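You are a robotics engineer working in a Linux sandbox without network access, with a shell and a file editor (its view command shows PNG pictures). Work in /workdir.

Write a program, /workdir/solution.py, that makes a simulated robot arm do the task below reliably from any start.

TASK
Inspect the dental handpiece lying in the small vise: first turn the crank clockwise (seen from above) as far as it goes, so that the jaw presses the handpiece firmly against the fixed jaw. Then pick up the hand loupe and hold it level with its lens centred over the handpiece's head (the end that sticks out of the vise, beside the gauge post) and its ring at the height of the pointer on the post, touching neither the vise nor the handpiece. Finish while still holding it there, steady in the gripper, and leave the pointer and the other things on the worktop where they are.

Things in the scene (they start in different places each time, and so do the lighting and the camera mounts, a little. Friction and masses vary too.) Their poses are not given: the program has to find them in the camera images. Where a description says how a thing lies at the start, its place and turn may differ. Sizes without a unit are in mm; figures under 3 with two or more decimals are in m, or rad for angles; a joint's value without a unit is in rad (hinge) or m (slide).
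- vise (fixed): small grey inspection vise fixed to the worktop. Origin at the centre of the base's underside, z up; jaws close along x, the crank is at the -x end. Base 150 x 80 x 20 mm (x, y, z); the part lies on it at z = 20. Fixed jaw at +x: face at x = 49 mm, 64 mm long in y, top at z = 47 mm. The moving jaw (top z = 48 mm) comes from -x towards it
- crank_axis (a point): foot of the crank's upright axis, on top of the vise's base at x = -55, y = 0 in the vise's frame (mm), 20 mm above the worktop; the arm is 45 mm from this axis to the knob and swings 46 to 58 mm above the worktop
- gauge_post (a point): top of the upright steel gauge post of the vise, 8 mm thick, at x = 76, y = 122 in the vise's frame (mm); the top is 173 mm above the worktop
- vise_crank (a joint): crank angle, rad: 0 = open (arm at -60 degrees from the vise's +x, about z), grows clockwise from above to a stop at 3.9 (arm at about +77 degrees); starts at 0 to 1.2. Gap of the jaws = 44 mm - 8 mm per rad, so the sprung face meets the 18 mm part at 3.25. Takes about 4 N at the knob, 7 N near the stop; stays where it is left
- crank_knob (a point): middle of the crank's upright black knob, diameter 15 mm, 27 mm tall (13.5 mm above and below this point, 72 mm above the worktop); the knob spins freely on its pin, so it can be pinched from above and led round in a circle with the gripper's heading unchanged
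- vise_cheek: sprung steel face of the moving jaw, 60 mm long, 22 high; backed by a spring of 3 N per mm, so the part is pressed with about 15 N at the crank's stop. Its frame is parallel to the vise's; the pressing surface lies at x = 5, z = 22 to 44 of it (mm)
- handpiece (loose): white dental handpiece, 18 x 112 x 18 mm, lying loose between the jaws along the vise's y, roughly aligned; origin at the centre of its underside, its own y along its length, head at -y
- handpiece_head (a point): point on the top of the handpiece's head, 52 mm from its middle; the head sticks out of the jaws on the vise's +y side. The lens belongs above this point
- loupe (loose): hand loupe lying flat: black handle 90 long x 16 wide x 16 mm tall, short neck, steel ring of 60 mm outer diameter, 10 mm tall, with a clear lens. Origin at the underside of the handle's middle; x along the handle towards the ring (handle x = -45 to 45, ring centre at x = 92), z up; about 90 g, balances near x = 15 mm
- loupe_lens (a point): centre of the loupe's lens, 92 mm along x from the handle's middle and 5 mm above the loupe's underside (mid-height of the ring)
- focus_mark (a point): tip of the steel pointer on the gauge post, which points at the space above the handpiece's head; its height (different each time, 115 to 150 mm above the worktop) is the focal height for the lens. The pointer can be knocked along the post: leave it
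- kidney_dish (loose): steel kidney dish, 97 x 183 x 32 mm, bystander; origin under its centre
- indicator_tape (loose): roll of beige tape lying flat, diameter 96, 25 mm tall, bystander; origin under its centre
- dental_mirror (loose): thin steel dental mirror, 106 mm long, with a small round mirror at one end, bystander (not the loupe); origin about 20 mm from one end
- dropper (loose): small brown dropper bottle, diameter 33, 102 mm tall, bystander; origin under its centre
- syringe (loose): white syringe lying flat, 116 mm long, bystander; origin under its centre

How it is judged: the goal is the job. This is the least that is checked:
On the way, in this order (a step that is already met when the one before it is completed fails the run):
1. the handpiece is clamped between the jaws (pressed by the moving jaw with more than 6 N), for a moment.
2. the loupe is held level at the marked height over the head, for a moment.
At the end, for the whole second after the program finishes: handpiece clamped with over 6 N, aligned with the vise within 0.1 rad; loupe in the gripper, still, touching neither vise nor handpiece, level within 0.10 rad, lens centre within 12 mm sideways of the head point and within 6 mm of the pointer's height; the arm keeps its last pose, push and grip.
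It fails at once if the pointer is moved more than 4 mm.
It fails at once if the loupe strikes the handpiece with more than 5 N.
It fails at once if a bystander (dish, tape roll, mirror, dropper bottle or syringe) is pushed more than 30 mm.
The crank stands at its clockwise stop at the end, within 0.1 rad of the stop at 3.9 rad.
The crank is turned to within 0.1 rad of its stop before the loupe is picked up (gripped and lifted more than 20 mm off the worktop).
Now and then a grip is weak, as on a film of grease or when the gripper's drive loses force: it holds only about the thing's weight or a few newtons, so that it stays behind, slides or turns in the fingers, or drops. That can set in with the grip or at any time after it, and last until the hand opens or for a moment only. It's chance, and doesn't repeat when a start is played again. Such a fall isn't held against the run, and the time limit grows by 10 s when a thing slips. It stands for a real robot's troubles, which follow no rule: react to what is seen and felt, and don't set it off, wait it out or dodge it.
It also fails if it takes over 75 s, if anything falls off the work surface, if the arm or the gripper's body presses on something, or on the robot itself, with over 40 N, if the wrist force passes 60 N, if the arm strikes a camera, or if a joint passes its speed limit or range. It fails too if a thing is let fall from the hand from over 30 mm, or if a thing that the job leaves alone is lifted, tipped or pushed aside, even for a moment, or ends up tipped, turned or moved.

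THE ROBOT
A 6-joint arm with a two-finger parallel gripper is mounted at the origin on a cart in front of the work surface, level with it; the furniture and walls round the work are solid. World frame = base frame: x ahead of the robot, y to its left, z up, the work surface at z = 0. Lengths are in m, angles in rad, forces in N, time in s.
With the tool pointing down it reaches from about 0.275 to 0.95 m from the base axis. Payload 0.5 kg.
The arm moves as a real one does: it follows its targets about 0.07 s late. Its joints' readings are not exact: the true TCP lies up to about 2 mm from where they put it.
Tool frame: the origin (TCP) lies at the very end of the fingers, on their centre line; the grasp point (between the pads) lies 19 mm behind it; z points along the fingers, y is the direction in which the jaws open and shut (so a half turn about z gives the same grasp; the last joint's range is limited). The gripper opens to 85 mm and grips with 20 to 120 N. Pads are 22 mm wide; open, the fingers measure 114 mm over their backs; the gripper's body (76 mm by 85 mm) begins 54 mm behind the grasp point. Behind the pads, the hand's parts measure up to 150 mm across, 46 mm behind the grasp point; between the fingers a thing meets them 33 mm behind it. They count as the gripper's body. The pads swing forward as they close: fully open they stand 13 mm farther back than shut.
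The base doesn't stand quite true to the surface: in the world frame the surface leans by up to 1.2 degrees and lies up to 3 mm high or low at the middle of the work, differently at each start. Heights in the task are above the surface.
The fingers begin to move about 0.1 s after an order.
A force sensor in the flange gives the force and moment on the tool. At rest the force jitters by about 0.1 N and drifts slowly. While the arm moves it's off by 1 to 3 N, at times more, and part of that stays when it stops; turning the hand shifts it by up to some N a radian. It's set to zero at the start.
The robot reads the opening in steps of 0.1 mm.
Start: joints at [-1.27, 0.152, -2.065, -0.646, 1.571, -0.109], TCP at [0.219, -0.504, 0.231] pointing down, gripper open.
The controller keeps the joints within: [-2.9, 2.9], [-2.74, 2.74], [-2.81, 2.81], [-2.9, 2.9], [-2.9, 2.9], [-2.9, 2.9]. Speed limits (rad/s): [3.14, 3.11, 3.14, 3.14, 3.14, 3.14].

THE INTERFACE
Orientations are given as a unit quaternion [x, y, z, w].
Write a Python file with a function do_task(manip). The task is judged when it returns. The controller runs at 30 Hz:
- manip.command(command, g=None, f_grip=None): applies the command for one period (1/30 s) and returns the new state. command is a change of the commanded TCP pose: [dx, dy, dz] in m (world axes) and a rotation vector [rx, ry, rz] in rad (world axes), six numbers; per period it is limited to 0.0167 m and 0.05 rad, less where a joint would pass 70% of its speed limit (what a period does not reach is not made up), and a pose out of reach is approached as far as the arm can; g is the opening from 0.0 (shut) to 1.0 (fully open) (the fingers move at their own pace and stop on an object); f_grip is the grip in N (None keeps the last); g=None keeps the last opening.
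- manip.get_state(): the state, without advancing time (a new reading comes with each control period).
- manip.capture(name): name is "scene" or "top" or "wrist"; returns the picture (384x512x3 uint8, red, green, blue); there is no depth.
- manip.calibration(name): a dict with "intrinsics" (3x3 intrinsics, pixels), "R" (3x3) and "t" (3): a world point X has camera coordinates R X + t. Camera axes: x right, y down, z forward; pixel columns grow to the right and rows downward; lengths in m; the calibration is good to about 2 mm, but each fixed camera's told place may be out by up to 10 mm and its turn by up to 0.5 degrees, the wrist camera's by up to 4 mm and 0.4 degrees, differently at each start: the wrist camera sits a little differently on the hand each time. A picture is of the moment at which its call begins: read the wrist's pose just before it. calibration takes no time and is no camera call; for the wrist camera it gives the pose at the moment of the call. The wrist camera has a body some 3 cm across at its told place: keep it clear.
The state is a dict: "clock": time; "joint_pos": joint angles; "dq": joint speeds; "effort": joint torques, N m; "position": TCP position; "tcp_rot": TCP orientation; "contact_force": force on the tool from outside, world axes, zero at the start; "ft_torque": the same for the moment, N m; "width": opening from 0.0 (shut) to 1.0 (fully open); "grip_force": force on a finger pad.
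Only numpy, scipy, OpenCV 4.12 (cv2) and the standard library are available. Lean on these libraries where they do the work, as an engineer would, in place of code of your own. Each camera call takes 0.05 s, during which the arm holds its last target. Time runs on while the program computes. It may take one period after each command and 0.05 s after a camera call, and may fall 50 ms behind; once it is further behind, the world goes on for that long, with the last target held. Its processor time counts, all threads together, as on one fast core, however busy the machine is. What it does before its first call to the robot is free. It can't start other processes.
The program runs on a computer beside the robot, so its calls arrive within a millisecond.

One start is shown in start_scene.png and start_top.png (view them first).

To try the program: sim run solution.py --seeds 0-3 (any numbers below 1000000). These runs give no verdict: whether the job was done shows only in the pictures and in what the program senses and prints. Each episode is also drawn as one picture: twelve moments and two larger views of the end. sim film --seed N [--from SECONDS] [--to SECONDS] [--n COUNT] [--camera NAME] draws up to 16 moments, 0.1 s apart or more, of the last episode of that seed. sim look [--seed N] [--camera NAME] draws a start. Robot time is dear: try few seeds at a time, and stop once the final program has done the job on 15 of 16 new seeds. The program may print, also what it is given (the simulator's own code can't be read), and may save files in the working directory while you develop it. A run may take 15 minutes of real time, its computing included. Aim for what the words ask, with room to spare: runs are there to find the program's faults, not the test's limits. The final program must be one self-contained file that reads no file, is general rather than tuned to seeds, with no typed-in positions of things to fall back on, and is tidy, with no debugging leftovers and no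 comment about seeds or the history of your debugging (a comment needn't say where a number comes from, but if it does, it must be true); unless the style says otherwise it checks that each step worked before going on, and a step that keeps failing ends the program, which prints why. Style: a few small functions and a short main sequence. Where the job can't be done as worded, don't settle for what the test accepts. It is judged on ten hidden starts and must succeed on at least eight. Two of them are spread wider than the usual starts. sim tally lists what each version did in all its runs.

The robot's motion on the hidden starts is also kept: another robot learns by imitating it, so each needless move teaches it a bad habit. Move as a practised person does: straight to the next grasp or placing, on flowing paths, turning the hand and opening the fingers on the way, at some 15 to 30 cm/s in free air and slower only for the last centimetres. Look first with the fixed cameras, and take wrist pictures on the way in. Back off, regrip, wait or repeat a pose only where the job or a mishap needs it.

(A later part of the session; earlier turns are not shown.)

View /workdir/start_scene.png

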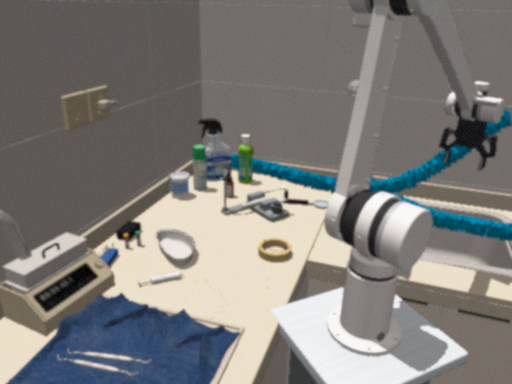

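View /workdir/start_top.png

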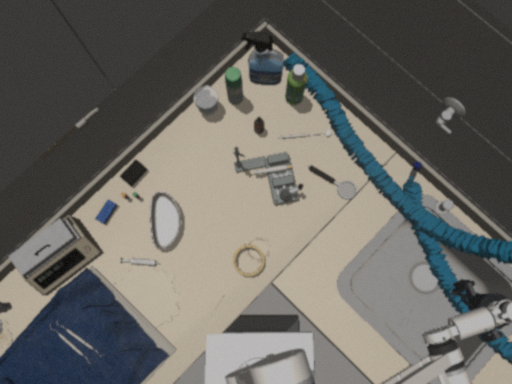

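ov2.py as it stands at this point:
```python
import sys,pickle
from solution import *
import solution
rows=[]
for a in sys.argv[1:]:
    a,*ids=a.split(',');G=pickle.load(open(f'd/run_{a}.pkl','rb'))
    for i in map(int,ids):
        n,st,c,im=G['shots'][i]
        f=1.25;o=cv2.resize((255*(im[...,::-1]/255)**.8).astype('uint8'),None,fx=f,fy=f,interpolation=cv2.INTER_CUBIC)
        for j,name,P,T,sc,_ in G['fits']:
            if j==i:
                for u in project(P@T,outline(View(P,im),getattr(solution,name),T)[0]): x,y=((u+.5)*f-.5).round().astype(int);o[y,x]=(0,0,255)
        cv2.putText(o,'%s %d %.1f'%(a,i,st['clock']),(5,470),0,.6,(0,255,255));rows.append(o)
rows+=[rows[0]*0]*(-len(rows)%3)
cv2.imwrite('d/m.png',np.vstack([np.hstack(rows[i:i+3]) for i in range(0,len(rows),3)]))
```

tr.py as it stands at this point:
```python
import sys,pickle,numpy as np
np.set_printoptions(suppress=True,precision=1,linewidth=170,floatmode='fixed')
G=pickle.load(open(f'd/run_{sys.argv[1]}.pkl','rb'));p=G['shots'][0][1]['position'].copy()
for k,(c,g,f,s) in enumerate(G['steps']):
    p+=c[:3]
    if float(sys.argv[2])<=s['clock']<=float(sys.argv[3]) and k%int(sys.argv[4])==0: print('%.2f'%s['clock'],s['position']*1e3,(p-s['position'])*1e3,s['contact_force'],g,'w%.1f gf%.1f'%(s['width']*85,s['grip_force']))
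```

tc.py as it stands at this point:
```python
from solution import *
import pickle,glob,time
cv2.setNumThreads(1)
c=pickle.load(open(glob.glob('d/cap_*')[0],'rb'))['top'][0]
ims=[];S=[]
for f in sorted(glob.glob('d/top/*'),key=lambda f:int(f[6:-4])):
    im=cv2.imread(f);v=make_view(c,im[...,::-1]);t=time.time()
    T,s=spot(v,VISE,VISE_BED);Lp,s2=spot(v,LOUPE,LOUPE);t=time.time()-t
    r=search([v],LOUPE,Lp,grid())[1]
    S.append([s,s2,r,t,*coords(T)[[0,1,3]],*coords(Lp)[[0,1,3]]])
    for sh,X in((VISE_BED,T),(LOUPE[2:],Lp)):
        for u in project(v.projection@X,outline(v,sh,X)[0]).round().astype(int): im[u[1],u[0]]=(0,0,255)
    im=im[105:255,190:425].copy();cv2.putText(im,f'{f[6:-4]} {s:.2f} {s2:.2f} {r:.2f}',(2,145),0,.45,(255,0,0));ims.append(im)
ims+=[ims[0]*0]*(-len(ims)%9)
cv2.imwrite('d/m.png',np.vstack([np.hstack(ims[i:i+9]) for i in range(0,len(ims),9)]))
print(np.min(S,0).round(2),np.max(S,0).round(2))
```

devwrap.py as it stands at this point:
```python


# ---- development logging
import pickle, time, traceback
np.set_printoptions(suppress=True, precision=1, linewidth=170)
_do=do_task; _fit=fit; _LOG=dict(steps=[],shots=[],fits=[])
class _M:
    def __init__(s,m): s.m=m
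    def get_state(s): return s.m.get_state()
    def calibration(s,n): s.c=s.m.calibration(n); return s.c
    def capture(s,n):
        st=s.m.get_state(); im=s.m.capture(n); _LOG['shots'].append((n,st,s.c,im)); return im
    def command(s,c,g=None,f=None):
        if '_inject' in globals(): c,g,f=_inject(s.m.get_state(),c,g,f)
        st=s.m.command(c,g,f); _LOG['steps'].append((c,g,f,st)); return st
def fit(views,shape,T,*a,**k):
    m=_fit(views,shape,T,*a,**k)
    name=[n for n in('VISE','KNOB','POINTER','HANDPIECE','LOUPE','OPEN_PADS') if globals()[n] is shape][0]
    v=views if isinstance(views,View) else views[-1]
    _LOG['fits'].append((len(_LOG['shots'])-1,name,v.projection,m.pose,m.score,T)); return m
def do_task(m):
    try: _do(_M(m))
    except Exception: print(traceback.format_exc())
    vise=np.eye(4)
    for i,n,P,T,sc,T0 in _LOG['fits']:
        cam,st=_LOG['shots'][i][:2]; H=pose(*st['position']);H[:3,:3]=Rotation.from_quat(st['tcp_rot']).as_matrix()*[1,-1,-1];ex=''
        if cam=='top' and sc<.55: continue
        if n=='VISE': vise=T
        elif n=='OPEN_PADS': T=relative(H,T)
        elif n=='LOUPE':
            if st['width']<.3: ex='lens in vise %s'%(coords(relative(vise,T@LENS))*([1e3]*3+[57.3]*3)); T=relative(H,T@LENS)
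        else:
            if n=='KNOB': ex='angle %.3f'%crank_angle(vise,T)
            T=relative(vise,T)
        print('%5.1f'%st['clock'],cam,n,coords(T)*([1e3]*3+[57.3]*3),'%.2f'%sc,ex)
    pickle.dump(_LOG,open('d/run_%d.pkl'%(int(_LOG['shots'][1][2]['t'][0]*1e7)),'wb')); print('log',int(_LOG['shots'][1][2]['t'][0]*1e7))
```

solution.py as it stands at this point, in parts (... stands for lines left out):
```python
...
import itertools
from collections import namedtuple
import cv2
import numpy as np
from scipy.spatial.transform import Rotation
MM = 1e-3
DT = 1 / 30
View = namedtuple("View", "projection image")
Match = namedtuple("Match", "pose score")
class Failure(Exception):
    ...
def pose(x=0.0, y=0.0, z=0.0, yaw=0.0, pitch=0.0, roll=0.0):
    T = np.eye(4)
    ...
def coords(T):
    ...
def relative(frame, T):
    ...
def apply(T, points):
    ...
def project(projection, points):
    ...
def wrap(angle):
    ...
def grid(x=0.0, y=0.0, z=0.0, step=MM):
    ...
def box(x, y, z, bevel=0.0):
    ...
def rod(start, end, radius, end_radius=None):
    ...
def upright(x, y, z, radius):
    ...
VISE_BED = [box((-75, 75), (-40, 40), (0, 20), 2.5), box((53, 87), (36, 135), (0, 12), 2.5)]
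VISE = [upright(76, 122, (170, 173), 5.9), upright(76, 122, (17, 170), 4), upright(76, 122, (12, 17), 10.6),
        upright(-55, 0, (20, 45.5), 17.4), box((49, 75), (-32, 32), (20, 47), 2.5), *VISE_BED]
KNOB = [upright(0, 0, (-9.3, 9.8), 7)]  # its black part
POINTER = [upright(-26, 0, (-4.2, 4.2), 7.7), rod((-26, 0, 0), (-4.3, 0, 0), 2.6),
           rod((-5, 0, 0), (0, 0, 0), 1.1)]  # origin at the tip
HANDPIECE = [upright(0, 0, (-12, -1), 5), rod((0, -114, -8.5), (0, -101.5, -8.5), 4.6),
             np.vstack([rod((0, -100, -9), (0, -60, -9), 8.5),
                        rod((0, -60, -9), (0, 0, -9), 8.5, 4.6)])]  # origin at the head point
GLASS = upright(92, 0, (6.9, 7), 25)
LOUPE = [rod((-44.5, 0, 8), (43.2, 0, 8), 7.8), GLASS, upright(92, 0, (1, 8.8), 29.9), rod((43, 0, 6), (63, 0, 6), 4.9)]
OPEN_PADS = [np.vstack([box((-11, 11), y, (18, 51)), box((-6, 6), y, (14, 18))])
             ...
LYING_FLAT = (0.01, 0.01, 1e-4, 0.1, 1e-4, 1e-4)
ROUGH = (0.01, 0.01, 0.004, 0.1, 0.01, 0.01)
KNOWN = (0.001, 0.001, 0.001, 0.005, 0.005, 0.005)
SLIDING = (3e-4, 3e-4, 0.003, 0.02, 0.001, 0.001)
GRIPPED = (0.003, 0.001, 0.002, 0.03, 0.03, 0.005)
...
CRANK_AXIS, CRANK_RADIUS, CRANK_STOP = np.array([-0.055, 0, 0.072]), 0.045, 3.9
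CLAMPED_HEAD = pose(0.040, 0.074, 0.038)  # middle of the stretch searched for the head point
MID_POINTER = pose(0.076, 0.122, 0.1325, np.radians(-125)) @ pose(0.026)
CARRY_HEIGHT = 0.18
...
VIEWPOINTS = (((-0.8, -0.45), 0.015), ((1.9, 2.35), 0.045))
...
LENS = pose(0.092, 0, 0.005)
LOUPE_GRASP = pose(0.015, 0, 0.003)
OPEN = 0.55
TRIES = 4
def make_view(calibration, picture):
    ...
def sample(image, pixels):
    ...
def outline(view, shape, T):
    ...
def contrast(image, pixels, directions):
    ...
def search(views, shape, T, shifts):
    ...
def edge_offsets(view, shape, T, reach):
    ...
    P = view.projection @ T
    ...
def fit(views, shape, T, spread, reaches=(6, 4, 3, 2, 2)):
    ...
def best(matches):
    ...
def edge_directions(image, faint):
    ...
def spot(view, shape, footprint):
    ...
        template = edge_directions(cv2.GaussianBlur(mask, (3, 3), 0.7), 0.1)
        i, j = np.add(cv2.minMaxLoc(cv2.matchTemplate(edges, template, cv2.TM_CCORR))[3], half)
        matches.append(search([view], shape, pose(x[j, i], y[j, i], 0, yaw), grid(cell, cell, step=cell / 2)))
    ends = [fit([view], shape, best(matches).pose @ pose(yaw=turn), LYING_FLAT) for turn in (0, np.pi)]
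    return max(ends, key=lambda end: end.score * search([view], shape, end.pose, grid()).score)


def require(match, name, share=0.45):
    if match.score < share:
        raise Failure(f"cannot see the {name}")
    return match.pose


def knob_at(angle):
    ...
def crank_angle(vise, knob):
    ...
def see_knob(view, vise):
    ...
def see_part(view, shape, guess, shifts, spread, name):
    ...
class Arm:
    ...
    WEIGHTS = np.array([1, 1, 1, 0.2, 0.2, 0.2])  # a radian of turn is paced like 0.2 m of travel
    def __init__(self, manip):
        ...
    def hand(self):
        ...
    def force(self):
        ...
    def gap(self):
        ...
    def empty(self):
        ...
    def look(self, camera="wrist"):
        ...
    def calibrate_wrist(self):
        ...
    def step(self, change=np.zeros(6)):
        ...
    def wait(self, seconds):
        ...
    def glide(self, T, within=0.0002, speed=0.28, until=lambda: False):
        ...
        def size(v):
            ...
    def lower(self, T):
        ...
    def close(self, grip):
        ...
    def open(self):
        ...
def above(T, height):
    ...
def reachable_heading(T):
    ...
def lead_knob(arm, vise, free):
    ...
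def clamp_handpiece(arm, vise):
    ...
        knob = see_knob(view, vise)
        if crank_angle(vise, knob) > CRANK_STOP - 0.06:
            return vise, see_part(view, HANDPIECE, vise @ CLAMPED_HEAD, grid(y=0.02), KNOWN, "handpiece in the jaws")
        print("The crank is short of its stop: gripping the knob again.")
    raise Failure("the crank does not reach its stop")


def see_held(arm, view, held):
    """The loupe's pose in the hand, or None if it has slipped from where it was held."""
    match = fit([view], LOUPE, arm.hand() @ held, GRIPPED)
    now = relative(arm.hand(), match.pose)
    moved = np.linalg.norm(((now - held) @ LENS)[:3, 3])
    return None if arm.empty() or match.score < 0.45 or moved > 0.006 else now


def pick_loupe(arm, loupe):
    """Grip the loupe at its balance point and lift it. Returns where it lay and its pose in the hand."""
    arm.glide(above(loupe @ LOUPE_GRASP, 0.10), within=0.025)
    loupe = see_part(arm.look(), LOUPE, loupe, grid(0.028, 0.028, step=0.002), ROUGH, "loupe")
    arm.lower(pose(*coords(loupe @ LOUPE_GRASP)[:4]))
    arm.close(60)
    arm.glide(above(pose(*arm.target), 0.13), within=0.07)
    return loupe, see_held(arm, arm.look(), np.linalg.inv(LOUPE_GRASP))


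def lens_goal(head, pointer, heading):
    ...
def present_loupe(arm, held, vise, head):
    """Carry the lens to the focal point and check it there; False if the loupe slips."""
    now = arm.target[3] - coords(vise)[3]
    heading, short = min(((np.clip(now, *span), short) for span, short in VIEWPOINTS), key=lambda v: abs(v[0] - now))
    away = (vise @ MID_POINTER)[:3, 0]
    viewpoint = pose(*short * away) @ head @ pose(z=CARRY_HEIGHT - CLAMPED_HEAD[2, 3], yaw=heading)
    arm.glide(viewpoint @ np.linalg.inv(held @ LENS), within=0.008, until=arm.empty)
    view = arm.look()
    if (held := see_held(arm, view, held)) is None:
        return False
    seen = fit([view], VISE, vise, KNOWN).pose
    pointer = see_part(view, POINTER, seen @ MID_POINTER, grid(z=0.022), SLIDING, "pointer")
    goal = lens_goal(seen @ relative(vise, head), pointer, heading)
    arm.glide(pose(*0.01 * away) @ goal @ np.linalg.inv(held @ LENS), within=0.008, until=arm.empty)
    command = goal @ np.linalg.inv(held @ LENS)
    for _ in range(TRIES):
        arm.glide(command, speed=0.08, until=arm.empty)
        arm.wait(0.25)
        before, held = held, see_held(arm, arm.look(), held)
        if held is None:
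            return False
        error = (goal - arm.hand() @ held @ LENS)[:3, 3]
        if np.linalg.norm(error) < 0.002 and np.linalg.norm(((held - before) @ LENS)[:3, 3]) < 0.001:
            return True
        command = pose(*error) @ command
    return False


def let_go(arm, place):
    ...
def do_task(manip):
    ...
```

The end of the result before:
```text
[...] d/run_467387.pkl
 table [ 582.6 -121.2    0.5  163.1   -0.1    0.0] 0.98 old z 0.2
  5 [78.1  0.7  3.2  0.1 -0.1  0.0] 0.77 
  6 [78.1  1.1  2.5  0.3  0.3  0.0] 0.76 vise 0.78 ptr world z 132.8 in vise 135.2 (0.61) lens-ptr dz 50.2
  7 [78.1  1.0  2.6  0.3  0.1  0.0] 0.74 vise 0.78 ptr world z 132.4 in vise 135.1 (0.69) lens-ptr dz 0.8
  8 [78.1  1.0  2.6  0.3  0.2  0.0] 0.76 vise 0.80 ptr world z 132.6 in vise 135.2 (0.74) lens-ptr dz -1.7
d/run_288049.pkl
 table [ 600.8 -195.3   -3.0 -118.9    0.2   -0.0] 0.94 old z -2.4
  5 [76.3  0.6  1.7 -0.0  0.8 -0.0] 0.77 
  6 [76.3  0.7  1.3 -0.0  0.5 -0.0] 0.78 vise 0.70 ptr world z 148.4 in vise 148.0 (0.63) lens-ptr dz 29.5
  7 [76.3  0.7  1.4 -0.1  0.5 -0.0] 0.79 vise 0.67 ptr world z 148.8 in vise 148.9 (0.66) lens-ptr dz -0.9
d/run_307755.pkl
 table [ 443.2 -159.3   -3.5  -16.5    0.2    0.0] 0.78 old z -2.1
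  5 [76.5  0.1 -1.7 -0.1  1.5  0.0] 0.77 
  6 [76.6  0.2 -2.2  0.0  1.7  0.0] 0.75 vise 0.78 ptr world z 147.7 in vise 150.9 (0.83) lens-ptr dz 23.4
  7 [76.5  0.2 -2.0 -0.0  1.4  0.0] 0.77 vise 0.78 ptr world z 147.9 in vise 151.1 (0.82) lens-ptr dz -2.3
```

```bash
cd /workdir; cat > pads.py <<'E'
import pickle,glob
from solution import *
np.set_printoptions(suppress=True,precision=1)
out=[]
for f in glob.glob('d/run_*'):
    cam,st,c,im=pickle.load(open(f,'rb'))['shots'][0]
    H=pose(*st['position']);H[:3,:3]=Rotation.from_quat(st['tcp_rot']).as_matrix()*[1,-1,-1];v=make_view(c,im)
    m=fit([v],OPEN_PADS,search([v],OPEN_PADS,H,grid(.004,.004,.004)).pose,KNOWN);d=coords(relative(H,m.pose))*([1e3]*3+[57]*3)
    print(f,d,round(np.linalg.norm(d[:3]),1),round(m.score,2),c['intrinsics'][0,0].round())
    o=cv2.resize((255*(im[230:350,50:340,::-1]/255)**.6).astype('uint8'),None,fx=3,fy=3,interpolation=cv2.INTER_CUBIC)
    for u in project(v.projection@m.pose,outline(v,OPEN_PADS,m.pose)[0]): cv2.circle(o,tuple(((u-(50,230)+.5)*3).astype(int).tolist()),1,(0,0,255),-1)
    out.append(o)
cv2.imwrite('d/m.png',np.vstack([np.hstack(out[i:i+2]) for i in (0,2,4)]))
E
python pads.py
```

View /workdir/d/m.png

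```text
d/run_226073.pkl [-1.8  1.7  1.3  0.1 -0.1  0. ] 2.8 0.65 281.0
d/run_-111994.pkl [-0.3 -2.2  3.8  0.1 -0.  -0. ] 4.4 0.62 281.0
d/run_306585.pkl [-3.  -1.5 -0.   0.  -0.  -0.1] 3.4 0.64 281.0
d/run_162415.pkl [ 0.3 -1.2  2.8  0.  -0.  -0. ] 3.0 0.58 281.0
d/run_467387.pkl [ 0.6 -1.1 -2.1  0.1 -0.  -0. ] 2.4 0.54 281.0
d/run_288049.pkl [-2.3 -2.2  2.1  0.1 -0.   0. ] 3.9 0.68 281.0
d/run_307755.pkl [ 2.9 -2.  -0.9 -0.1  0.  -0.1] 3.6 0.55 281.0
```

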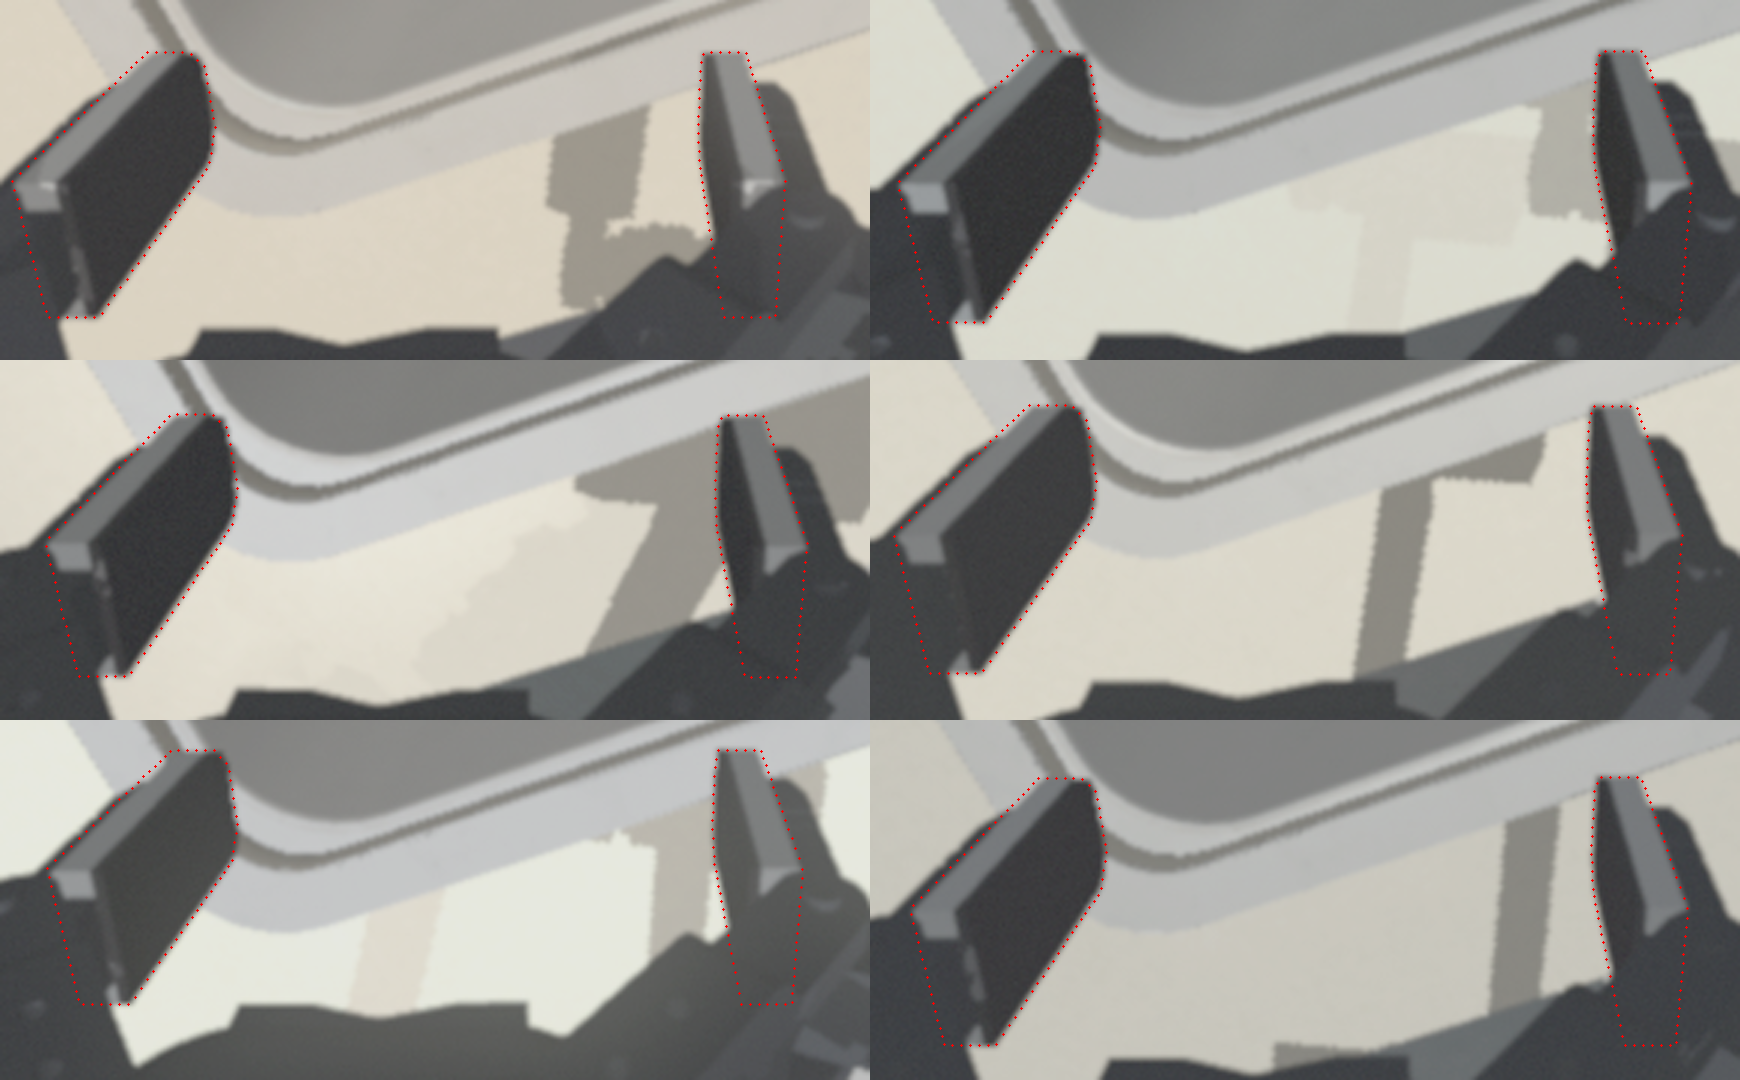

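```bash
cd /workdir; python - <<'E'
s=open('solution.py').read()
def rep(a,b):
    global s
    assert a in s,a
    s=s.replace(a,b)
rep("def require(match, name, share=0.45):\n    if match.score < share:","def require(match, name):\n    if match.score < 0.4:")
rep("def see_held(arm, view, held):","def see_held(arm, view, held, share=0.5):")
rep("match.score < 0.45 or moved > 0.006","match.score < share or moved > 0.008")
rep("0.13), within=0.07)","0.15), within=0.06)")
rep("np.linalg.inv(LOUPE_GRASP))","np.linalg.inv(LOUPE_GRASP), share=0.35)  # clutter may hide the ring")
rep("np.linalg.norm(error) < 0.002 and np.linalg.norm(((held - before) @ LENS)[:3, 3]) < 0.001","np.abs(error).max() < 0.002 and np.linalg.norm(((held - before) @ LENS)[:3, 3]) < 0.0015")
open('solution.py','w').write(s)
d=open('devwrap.py').read()
d=d.replace("    vise=np.eye(4)\n","""    vise=np.eye(4)
    weak=[(round(st['clock'],2),round(float(st['grip_force']),1)) for c,g,f,st in _LOG['steps'] if g==0 and .1<st['width']<.19 and st['grip_force']<.7*f]
    print('low grip',weak[:12],len(weak))
""").replace("        if n=='VISE': vise=T","        if n=='VISE': vise=T\n        if n=='VISE' and sc>.62 or cam=='top' and sc>.65 or n=='OPEN_PADS' and sc>.5: continue\n        elif n=='VISE': pass")
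open('devwrap.py','w').write(d)
E
cat solution.py devwrap.py > dev.py; sim run dev.py --seeds 6-13 | grep -v drawn
```

```text
seed 6: stopped at 7.72 s: the force at the wrist passed 60 N (7.72 s, 0.78 s of it while the program computed)
  peaks (forces smoothed over 0.04 s; joint_speed as a share of its limit): {'wrist_N': 84.61, 'joint_speed': 0.38}
seed 7: ran (11.56 s, 0.81 s of it while the program computed)
  peaks (forces smoothed over 0.04 s; joint_speed as a share of its limit): {'wrist_N': 24.71, 'joint_speed': 0.49}
  printed:
    Stopped: cannot see the pointer.
    low grip [(4.12, 18.6)] 1
      2.9 wrist KNOB [-74.2 -41.7  71.7  -0.    0.    0. ] 0.91 angle 0.954
      6.6 wrist KNOB [-44.8  43.   72.1  -0.   -0.    0. ] 1.00 angle 3.898
      6.6 wrist HANDPIECE [39.9 73.9 37.8 -0.   0.   0. ] 0.73 
      7.6 wrist LOUPE [ 494.8 -179.3   -0.5   38.5    0.     0. ] 0.79 
      9.3 wrist LOUPE [77.   0.5  1.3  0.2  0.4  0. ] 0.75 lens in vise [  38.6 -123.9   82.3   51.4    0.7   -0.2]
     10.2 wrist LOUPE [77.   0.7  0.9  0.3  0.5  0. ] 0.76 lens in vise [ 17.5  23.5 178.  104.    0.1  -0.3]
     10.2 wrist POINTER [  61.1  100.7  110.5 -125.     0.     0. ] 0.00 
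    log -54466
seed 8: ran (14.61 s, 0.74 s of it while the program computed)
  peaks (forces smoothed over 0.04 s; joint_speed as a share of its limit): {'wrist_N': 31.38, 'joint_speed': 0.27}
  printed:
    Done: the handpiece is clamped and the loupe is held over its head.
    low grip [(4.29, 21.9)] 1
      0.0 wrist OPEN_PADS [-0.5  0.2  1.9 -0.1 -0.  -0.1] 0.49 
      3.0 wrist KNOB [-37.7 -41.7  71.9   0.    0.    0. ] 1.00 angle 0.130
      7.0 wrist KNOB [-44.9  43.7  72.2  -0.    0.    0. ] 0.97 angle 3.892
      7.0 wrist HANDPIECE [40.1 70.  37.7 -0.1 -0.   0. ] 0.73 
      8.6 wrist LOUPE [ 519.3 -265.5   -4.1 -102.1    0.3   -0. ] 0.86 
     10.4 wrist LOUPE [74.2  0.2  3.3 -0.5  0.2  0. ] 0.57 lens in vise [-143.4 -433.7   79.8 -115.3    0.1    0.1]
     12.3 wrist LOUPE [74.1  0.4  3.  -0.4  0.4 -0. ] 0.75 lens in vise [ 27.6  42.7 181.1 -47.9  -0.1   0.3]
     12.3 wrist POINTER [  61.1  100.7  132.4 -125.1    0.    -0. ] 0.69 
     13.3 wrist LOUPE [74.1  0.3  3.1 -0.4  0.4 -0. ] 0.75 lens in vise [ 39.8  69.5 133.3 -45.9  -0.1  -0. ]
    log 540466
seed 9: ran (13.02 s, 0.87 s of it while the program computed)
  peaks (forces smoothed over 0.04 s; joint_speed as a share of its limit): {'wrist_N': 25.15, 'joint_speed': 0.47}
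  printed:
    Stopped: cannot see the pointer.
    low grip [(4.48, 21.7)] 1
      0.0 wrist OPEN_PADS [ 0.2 -2.7  2.1  0.  -0.1 -0. ] 0.47 
      3.3 wrist KNOB [-34.3 -39.9  72.    0.    0.    0. ] 0.99 angle 0.044
      7.2 wrist KNOB [-45.3  43.8  72.   -0.   -0.   -0. ] 1.00 angle 3.884
      7.2 wrist HANDPIECE [39.8 74.8 37.8 -0.1  0.   0. ] 0.44 
      8.5 wrist LOUPE [ 493.9 -249.6   -0.1   83.3    0.    -0. ] 0.83 
     10.2 wrist LOUPE [77.4  0.3  1.2 -0.2  0.7  0. ] 0.75 lens in vise [-183.4 -174.6   80.6   70.7   -0.    -0.1]
     11.7 wrist LOUPE [77.4  0.4  1.  -0.1  0.8  0. ] 0.76 lens in vise [  3.1  25.2 178.4 106.8   0.2   0. ]
     11.7 wrist POINTER [  61.1  100.7  110.1 -125.    -0.     0. ] 0.28 
    log -121188
seed 10: ran (12.51 s, 0.74 s of it while the program computed)
  peaks (forces smoothed over 0.04 s; joint_speed as a share of its limit): {'wrist_N': 25.26, 'joint_speed': 0.22}
  printed:
    Done: the handpiece is clamped and the loupe is held over its head.
    low grip [(3.92, 18.7)] 1
      2.7 wrist KNOB [-54.7 -45.7  71.7  -0.    0.    0. ] 1.00 angle 0.516
      6.6 wrist KNOB [-44.8  43.   72.   -0.   -0.    0. ] 1.00 angle 3.897
      6.6 wrist HANDPIECE [39.9 66.5 37.8  0.1 -0.   0. ] 0.76 
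      7.5 wrist LOUPE [ 549.  -213.5   -2.8  -30.3    0.1   -0. ] 0.94 
      9.2 wrist LOUPE [76.2  0.3  2.7 -0.3  0.3  0. ] 0.76 lens in vise [  93.7 -179.    84.3  -14.2   -0.7    0.1]
     10.3 wrist LOUPE [76.2  0.4  2.5 -0.3  0.6  0. ] 0.72 lens in vise [ 35.8  37.4 177.  -25.1   0.2   0. ]
     10.3 wrist POINTER [  61.1  100.7  149.  -125.     0.     0. ] 0.77 
     11.2 wrist LOUPE [76.2  0.4  2.6 -0.3  0.7  0.1] 0.74 lens in vise [ 39.9  65.7 149.9 -25.7  -0.1   0. ]
    log 86309
seed 11: ran (15.3 s, 0.97 s of it while the program computed)
  peaks (forces smoothed over 0.04 s; joint_speed as a share of its limit): {'wrist_N': 29.42, 'joint_speed': 0.23}
  printed:
    Done: the handpiece is clamped and the loupe is held over its head.
    low grip [(4.75, 16.9)] 1
      0.1 top LOUPE [ 569.1 -266.9   -0.   -82.6    0.    -0. ] 0.63 
      3.5 wrist KNOB [-81.3 -36.9  72.   -0.    0.    0. ] 0.61 angle 1.142
      7.3 wrist KNOB [-45.8  44.2  71.7  -0.    0.    0. ] 1.00 angle 3.871
      7.3 wrist HANDPIECE [39.9 75.2 37.8 -0.   0.   0. ] 0.60 
      9.1 wrist LOUPE [ 583.5 -268.5   -0.3  -82.     0.     0. ] 0.48 
     10.8 wrist LOUPE [74.4  0.1  2.4 -0.1 -0.1  0. ] 0.77 lens in vise [ 230.5 -453.6   84.5  -60.2   -0.    -0.3]
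     13.1 wrist LOUPE [74.3  0.4  1.4 -0.   0.4  0. ] 0.75 lens in vise [ 36.   51.4 181.2 -46.    0.5   0.3]
     13.1 wrist POINTER [  61.2  100.7  137.9 -125.3    0.     0. ] 0.54 
     13.9 wrist LOUPE [74.3  0.3  1.5 -0.1  0.1  0. ] 0.76 lens in vise [ 40.   74.5 138.8 -45.9  -0.4   0.1]
    log 57037
seed 12: ran (11.93 s, 0.88 s of it while the program computed)
  peaks (forces smoothed over 0.04 s; joint_speed as a share of its limit): {'wrist_N': 26.1, 'joint_speed': 0.38}
  printed:
    Stopped: cannot see the pointer.
    low grip [(4.2, 18.7)] 1
      3.0 wrist KNOB [-79.7 -38.7  71.7  -0.    0.    0. ] 1.00 angle 1.091
      6.6 wrist KNOB [-44.9  43.3  72.1  -0.   -0.    0. ] 1.00 angle 3.895
      6.6 wrist HANDPIECE [40.4 67.8 37.9 -0.2 -0.   0. ] 0.76 
      7.7 wrist LOUPE [ 587.9 -214.6   -1.1   29.6    0.2    0. ] 0.93 
      9.6 wrist LOUPE [77.3  0.2  3.6 -0.3 -0.1  0. ] 0.78 lens in vise [ 184.5 -143.8   86.3   44.6    0.2    0.7]
     10.6 wrist LOUPE [77.3  0.4  3.6 -0.2 -0.1  0. ] 0.74 lens in vise [ 29.1  19.7 180.5 104.3  -0.1  -0.3]
     10.6 wrist POINTER [  61.1  100.7  110.5 -125.     0.     0. ] 0.00 
    log -27872
seed 13: ran (14.86 s, 1.04 s of it while the program computed)
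  peaks (forces smoothed over 0.04 s; joint_speed as a share of its limit): {'wrist_N': 22.53, 'joint_speed': 0.54}
  printed:
    Done: the handpiece is clamped and the loupe is held over its head.
    low grip [(4.69, 19.3), (12.56, 21.8), (12.59, 15.1), (12.62, 14.6), (12.66, 14.1), (12.69, 13.9), (12.72, 13.9), (12.76, 13.8), (12.79, 13.8), (12.82, 13.8), (12.86, 13.8), (12.89, 13.8)] 29
      3.5 wrist KNOB [-79.5 -38.2  71.9  -0.    0.    0. ] 1.00 angle 1.095
      7.1 wrist KNOB [-44.8  43.5  72.2   0.   -0.   -0. ] 0.97 angle 3.896
      7.1 wrist HANDPIECE [39.5 75.5 37.7  0.1  0.   0. ] 0.74 
      9.1 wrist LOUPE [ 642.6 -222.5   -2.3  152.9   -0.     0. ] 0.76 
     10.8 wrist LOUPE [77.8  0.2  2.5 -0.3 -0.2 -0. ] 0.76 lens in vise [  92.8 -262.6   80.3  149.8   -0.1   -0.2]
     12.1 wrist LOUPE [77.8  0.2  2.3 -0.2 -0.  -0. ] 0.77 lens in vise [ 19.2  20.8 177.8 135.4   0.   -0.1]
     12.1 wrist POINTER [  61.2  100.7  150.2 -125.1    0.     0. ] 0.77 
     13.1 wrist LOUPE [77.8  0.3  2.4 -0.1  0.2 -0. ] 0.78 lens in vise [ 40.   74.6 152.2 134.8   0.1  -0.1]
     13.5 wrist LOUPE [77.8  0.3  2.5 -0.1  0.3 -0. ] 0.79 lens in vise [ 39.7  75.7 149.7 134.8   0.2  -0.1]
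    log 357622
8 run
```

```bash
cd /workdir; sim film --seed 6 --from 4.2 --to 7.72 --n 16 --camera wrist; python ov2.py -54466,6 -121188,6,3 57037,2,4,6; python tr.py 357622 12.3 13.6 2
```

View /workdir/d/m.png

```text
picture: /workdir/pics/part_1_6.png
12.36 [599.3  84.2 174.1] [  8.2  10.1 -10.8] [6.1 0.6 0.1] 0.0 w14.1 gf61.3
12.43 [606.6  91.9 167.7] [  7.2   7.7 -11.7] [7.3 0.6 0.2] 0.0 w14.1 gf61.3
12.49 [612.8  97.4 158.6] [ 5.5  6.0 -8.0] [ 9.0  0.6 -0.7] 0.0 w14.1 gf61.3
12.56 [616.9 101.3 151.1] [ 5.2  5.6 -2.1] [ 8.1 -0.1 -2.1] 0.0 w15.3 gf21.8
12.62 [620.5 104.9 147.8] [ 5.3  5.4 -0.3] [ 7.3 -0.7 -1.5] 0.0 w15.5 gf14.6
12.69 [625.1 108.6 147.9] [ 2.9  3.7 -1.1] [ 7.3 -0.3 -0.4] 0.0 w15.5 gf13.9
12.76 [628.5 111.2 148.4] [ 0.3  1.9 -1.9] [ 7.3  0.7 -0.7] 0.0 w15.5 gf13.8
12.82 [629.6 112.3 148.3] [-0.6  0.9 -2.0] [ 7.4 -0.5 -0.3] 0.0 w15.5 gf13.8
12.89 [629.7 112.5 148.2] [-0.6  0.7 -1.9] [ 7.1 -0.5  0.0] 0.0 w15.5 gf13.8
12.96 [629.7 112.5 148.2] [-0.6  0.7 -1.9] [ 6.9 -0.3  0.3] 0.0 w15.5 gf13.8
13.03 [629.6 112.5 148.2] [-0.6  0.7 -1.8] [ 6.8 -0.6  0.3] 0.0 w15.5 gf13.8
13.14 [629.6 112.5 148.1] [-0.8  1.1 -2.7] [ 6.8 -0.7  0.2] 0.0 w15.5 gf13.8
13.21 [629.4 112.9 147.2] [-0.8  1.1 -2.7] [ 7.1 -0.7  0.3] 0.0 w15.5 gf13.8
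13.28 [629.3 113.4 146.1] [-0.7  0.7 -1.7] [ 7.4 -0.7 -0.2] 0.0 w15.5 gf13.8
13.34 [629.4 113.7 145.5] [-0.8  0.4 -1.2] [ 7.6 -0.6 -0.0] 0.0 w15.5 gf13.8
13.41 [629.5 113.7 145.5] [-0.9  0.4 -1.2] [ 7.7 -0.9 -0.4] 0.0 w15.5 gf13.8
13.47 [629.6 113.8 145.6] [-1.0  0.4 -1.2] [ 7.5 -0.9 -0.2] 0.0 w15.5 gf13.8
```

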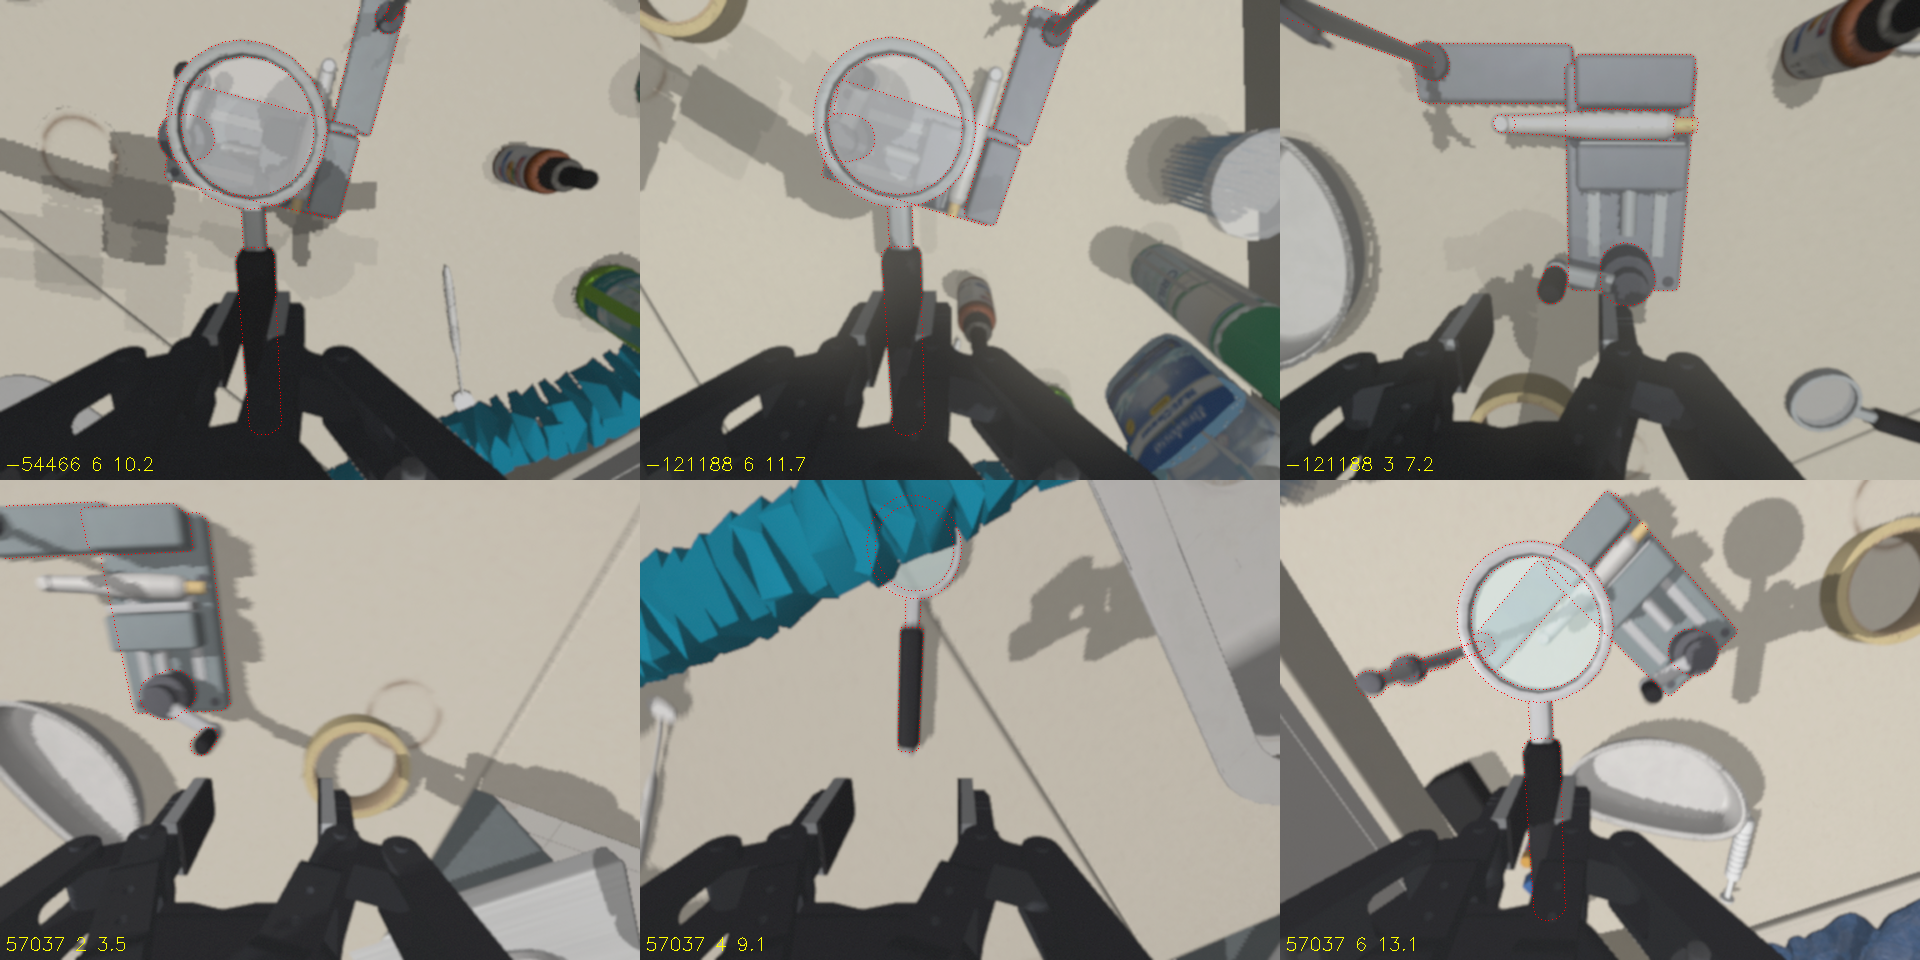

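View /workdir/pics/part_1_6.png

```bash
cd /workdir; python - <<'E'
import pickle
from solution import *
G=pickle.load(open('d/run_-111994.pkl','rb'));n,st,c,im=G['shots'][1];v=make_view(c,im)
m=spot(v,LOUPE,LOUPE);print(coords(m.pose),m.score,search([v],LOUPE,m.pose,grid()).score)
T=pose(.5848,-.2461,0,-1.04);m=fit([v],LOUPE,T,LYING_FLAT);print(m.score,search([v],LOUPE,m.pose,grid()).score)
E
python tc.py
```

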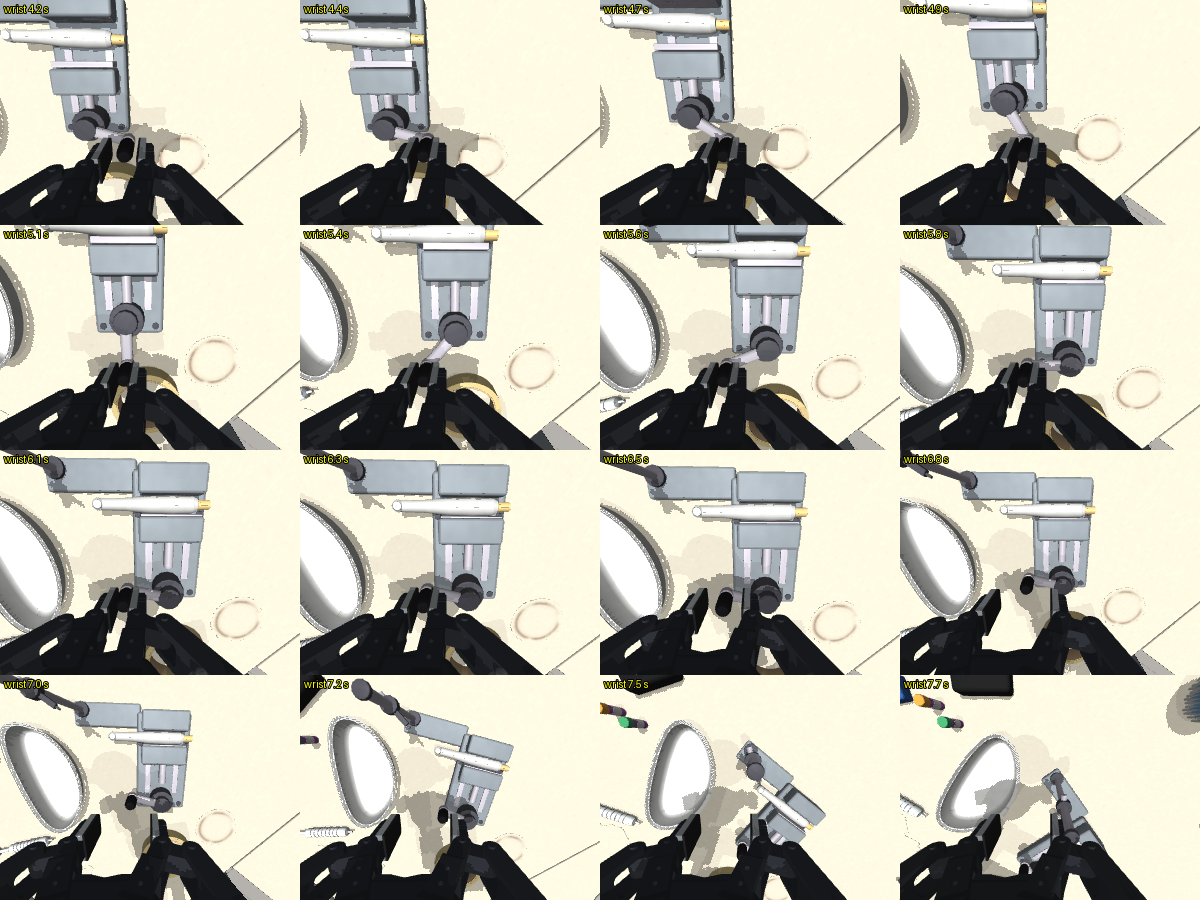

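```text
[7.32107909e-01 3.65252332e-01 3.27869431e-08 2.36117188e+00
 4.12966328e-09 1.45106616e-09] 0.42857143 9.890176773071289
0.63886124 9.883683204650879
[ 0.7   0.46  7.65  0.94  0.47 -0.09 -0.5   0.44 -0.36 -3.06] [ 0.93  0.97 18.63  1.15  0.69  0.24  0.47  0.73 -0.03  2.97]
```

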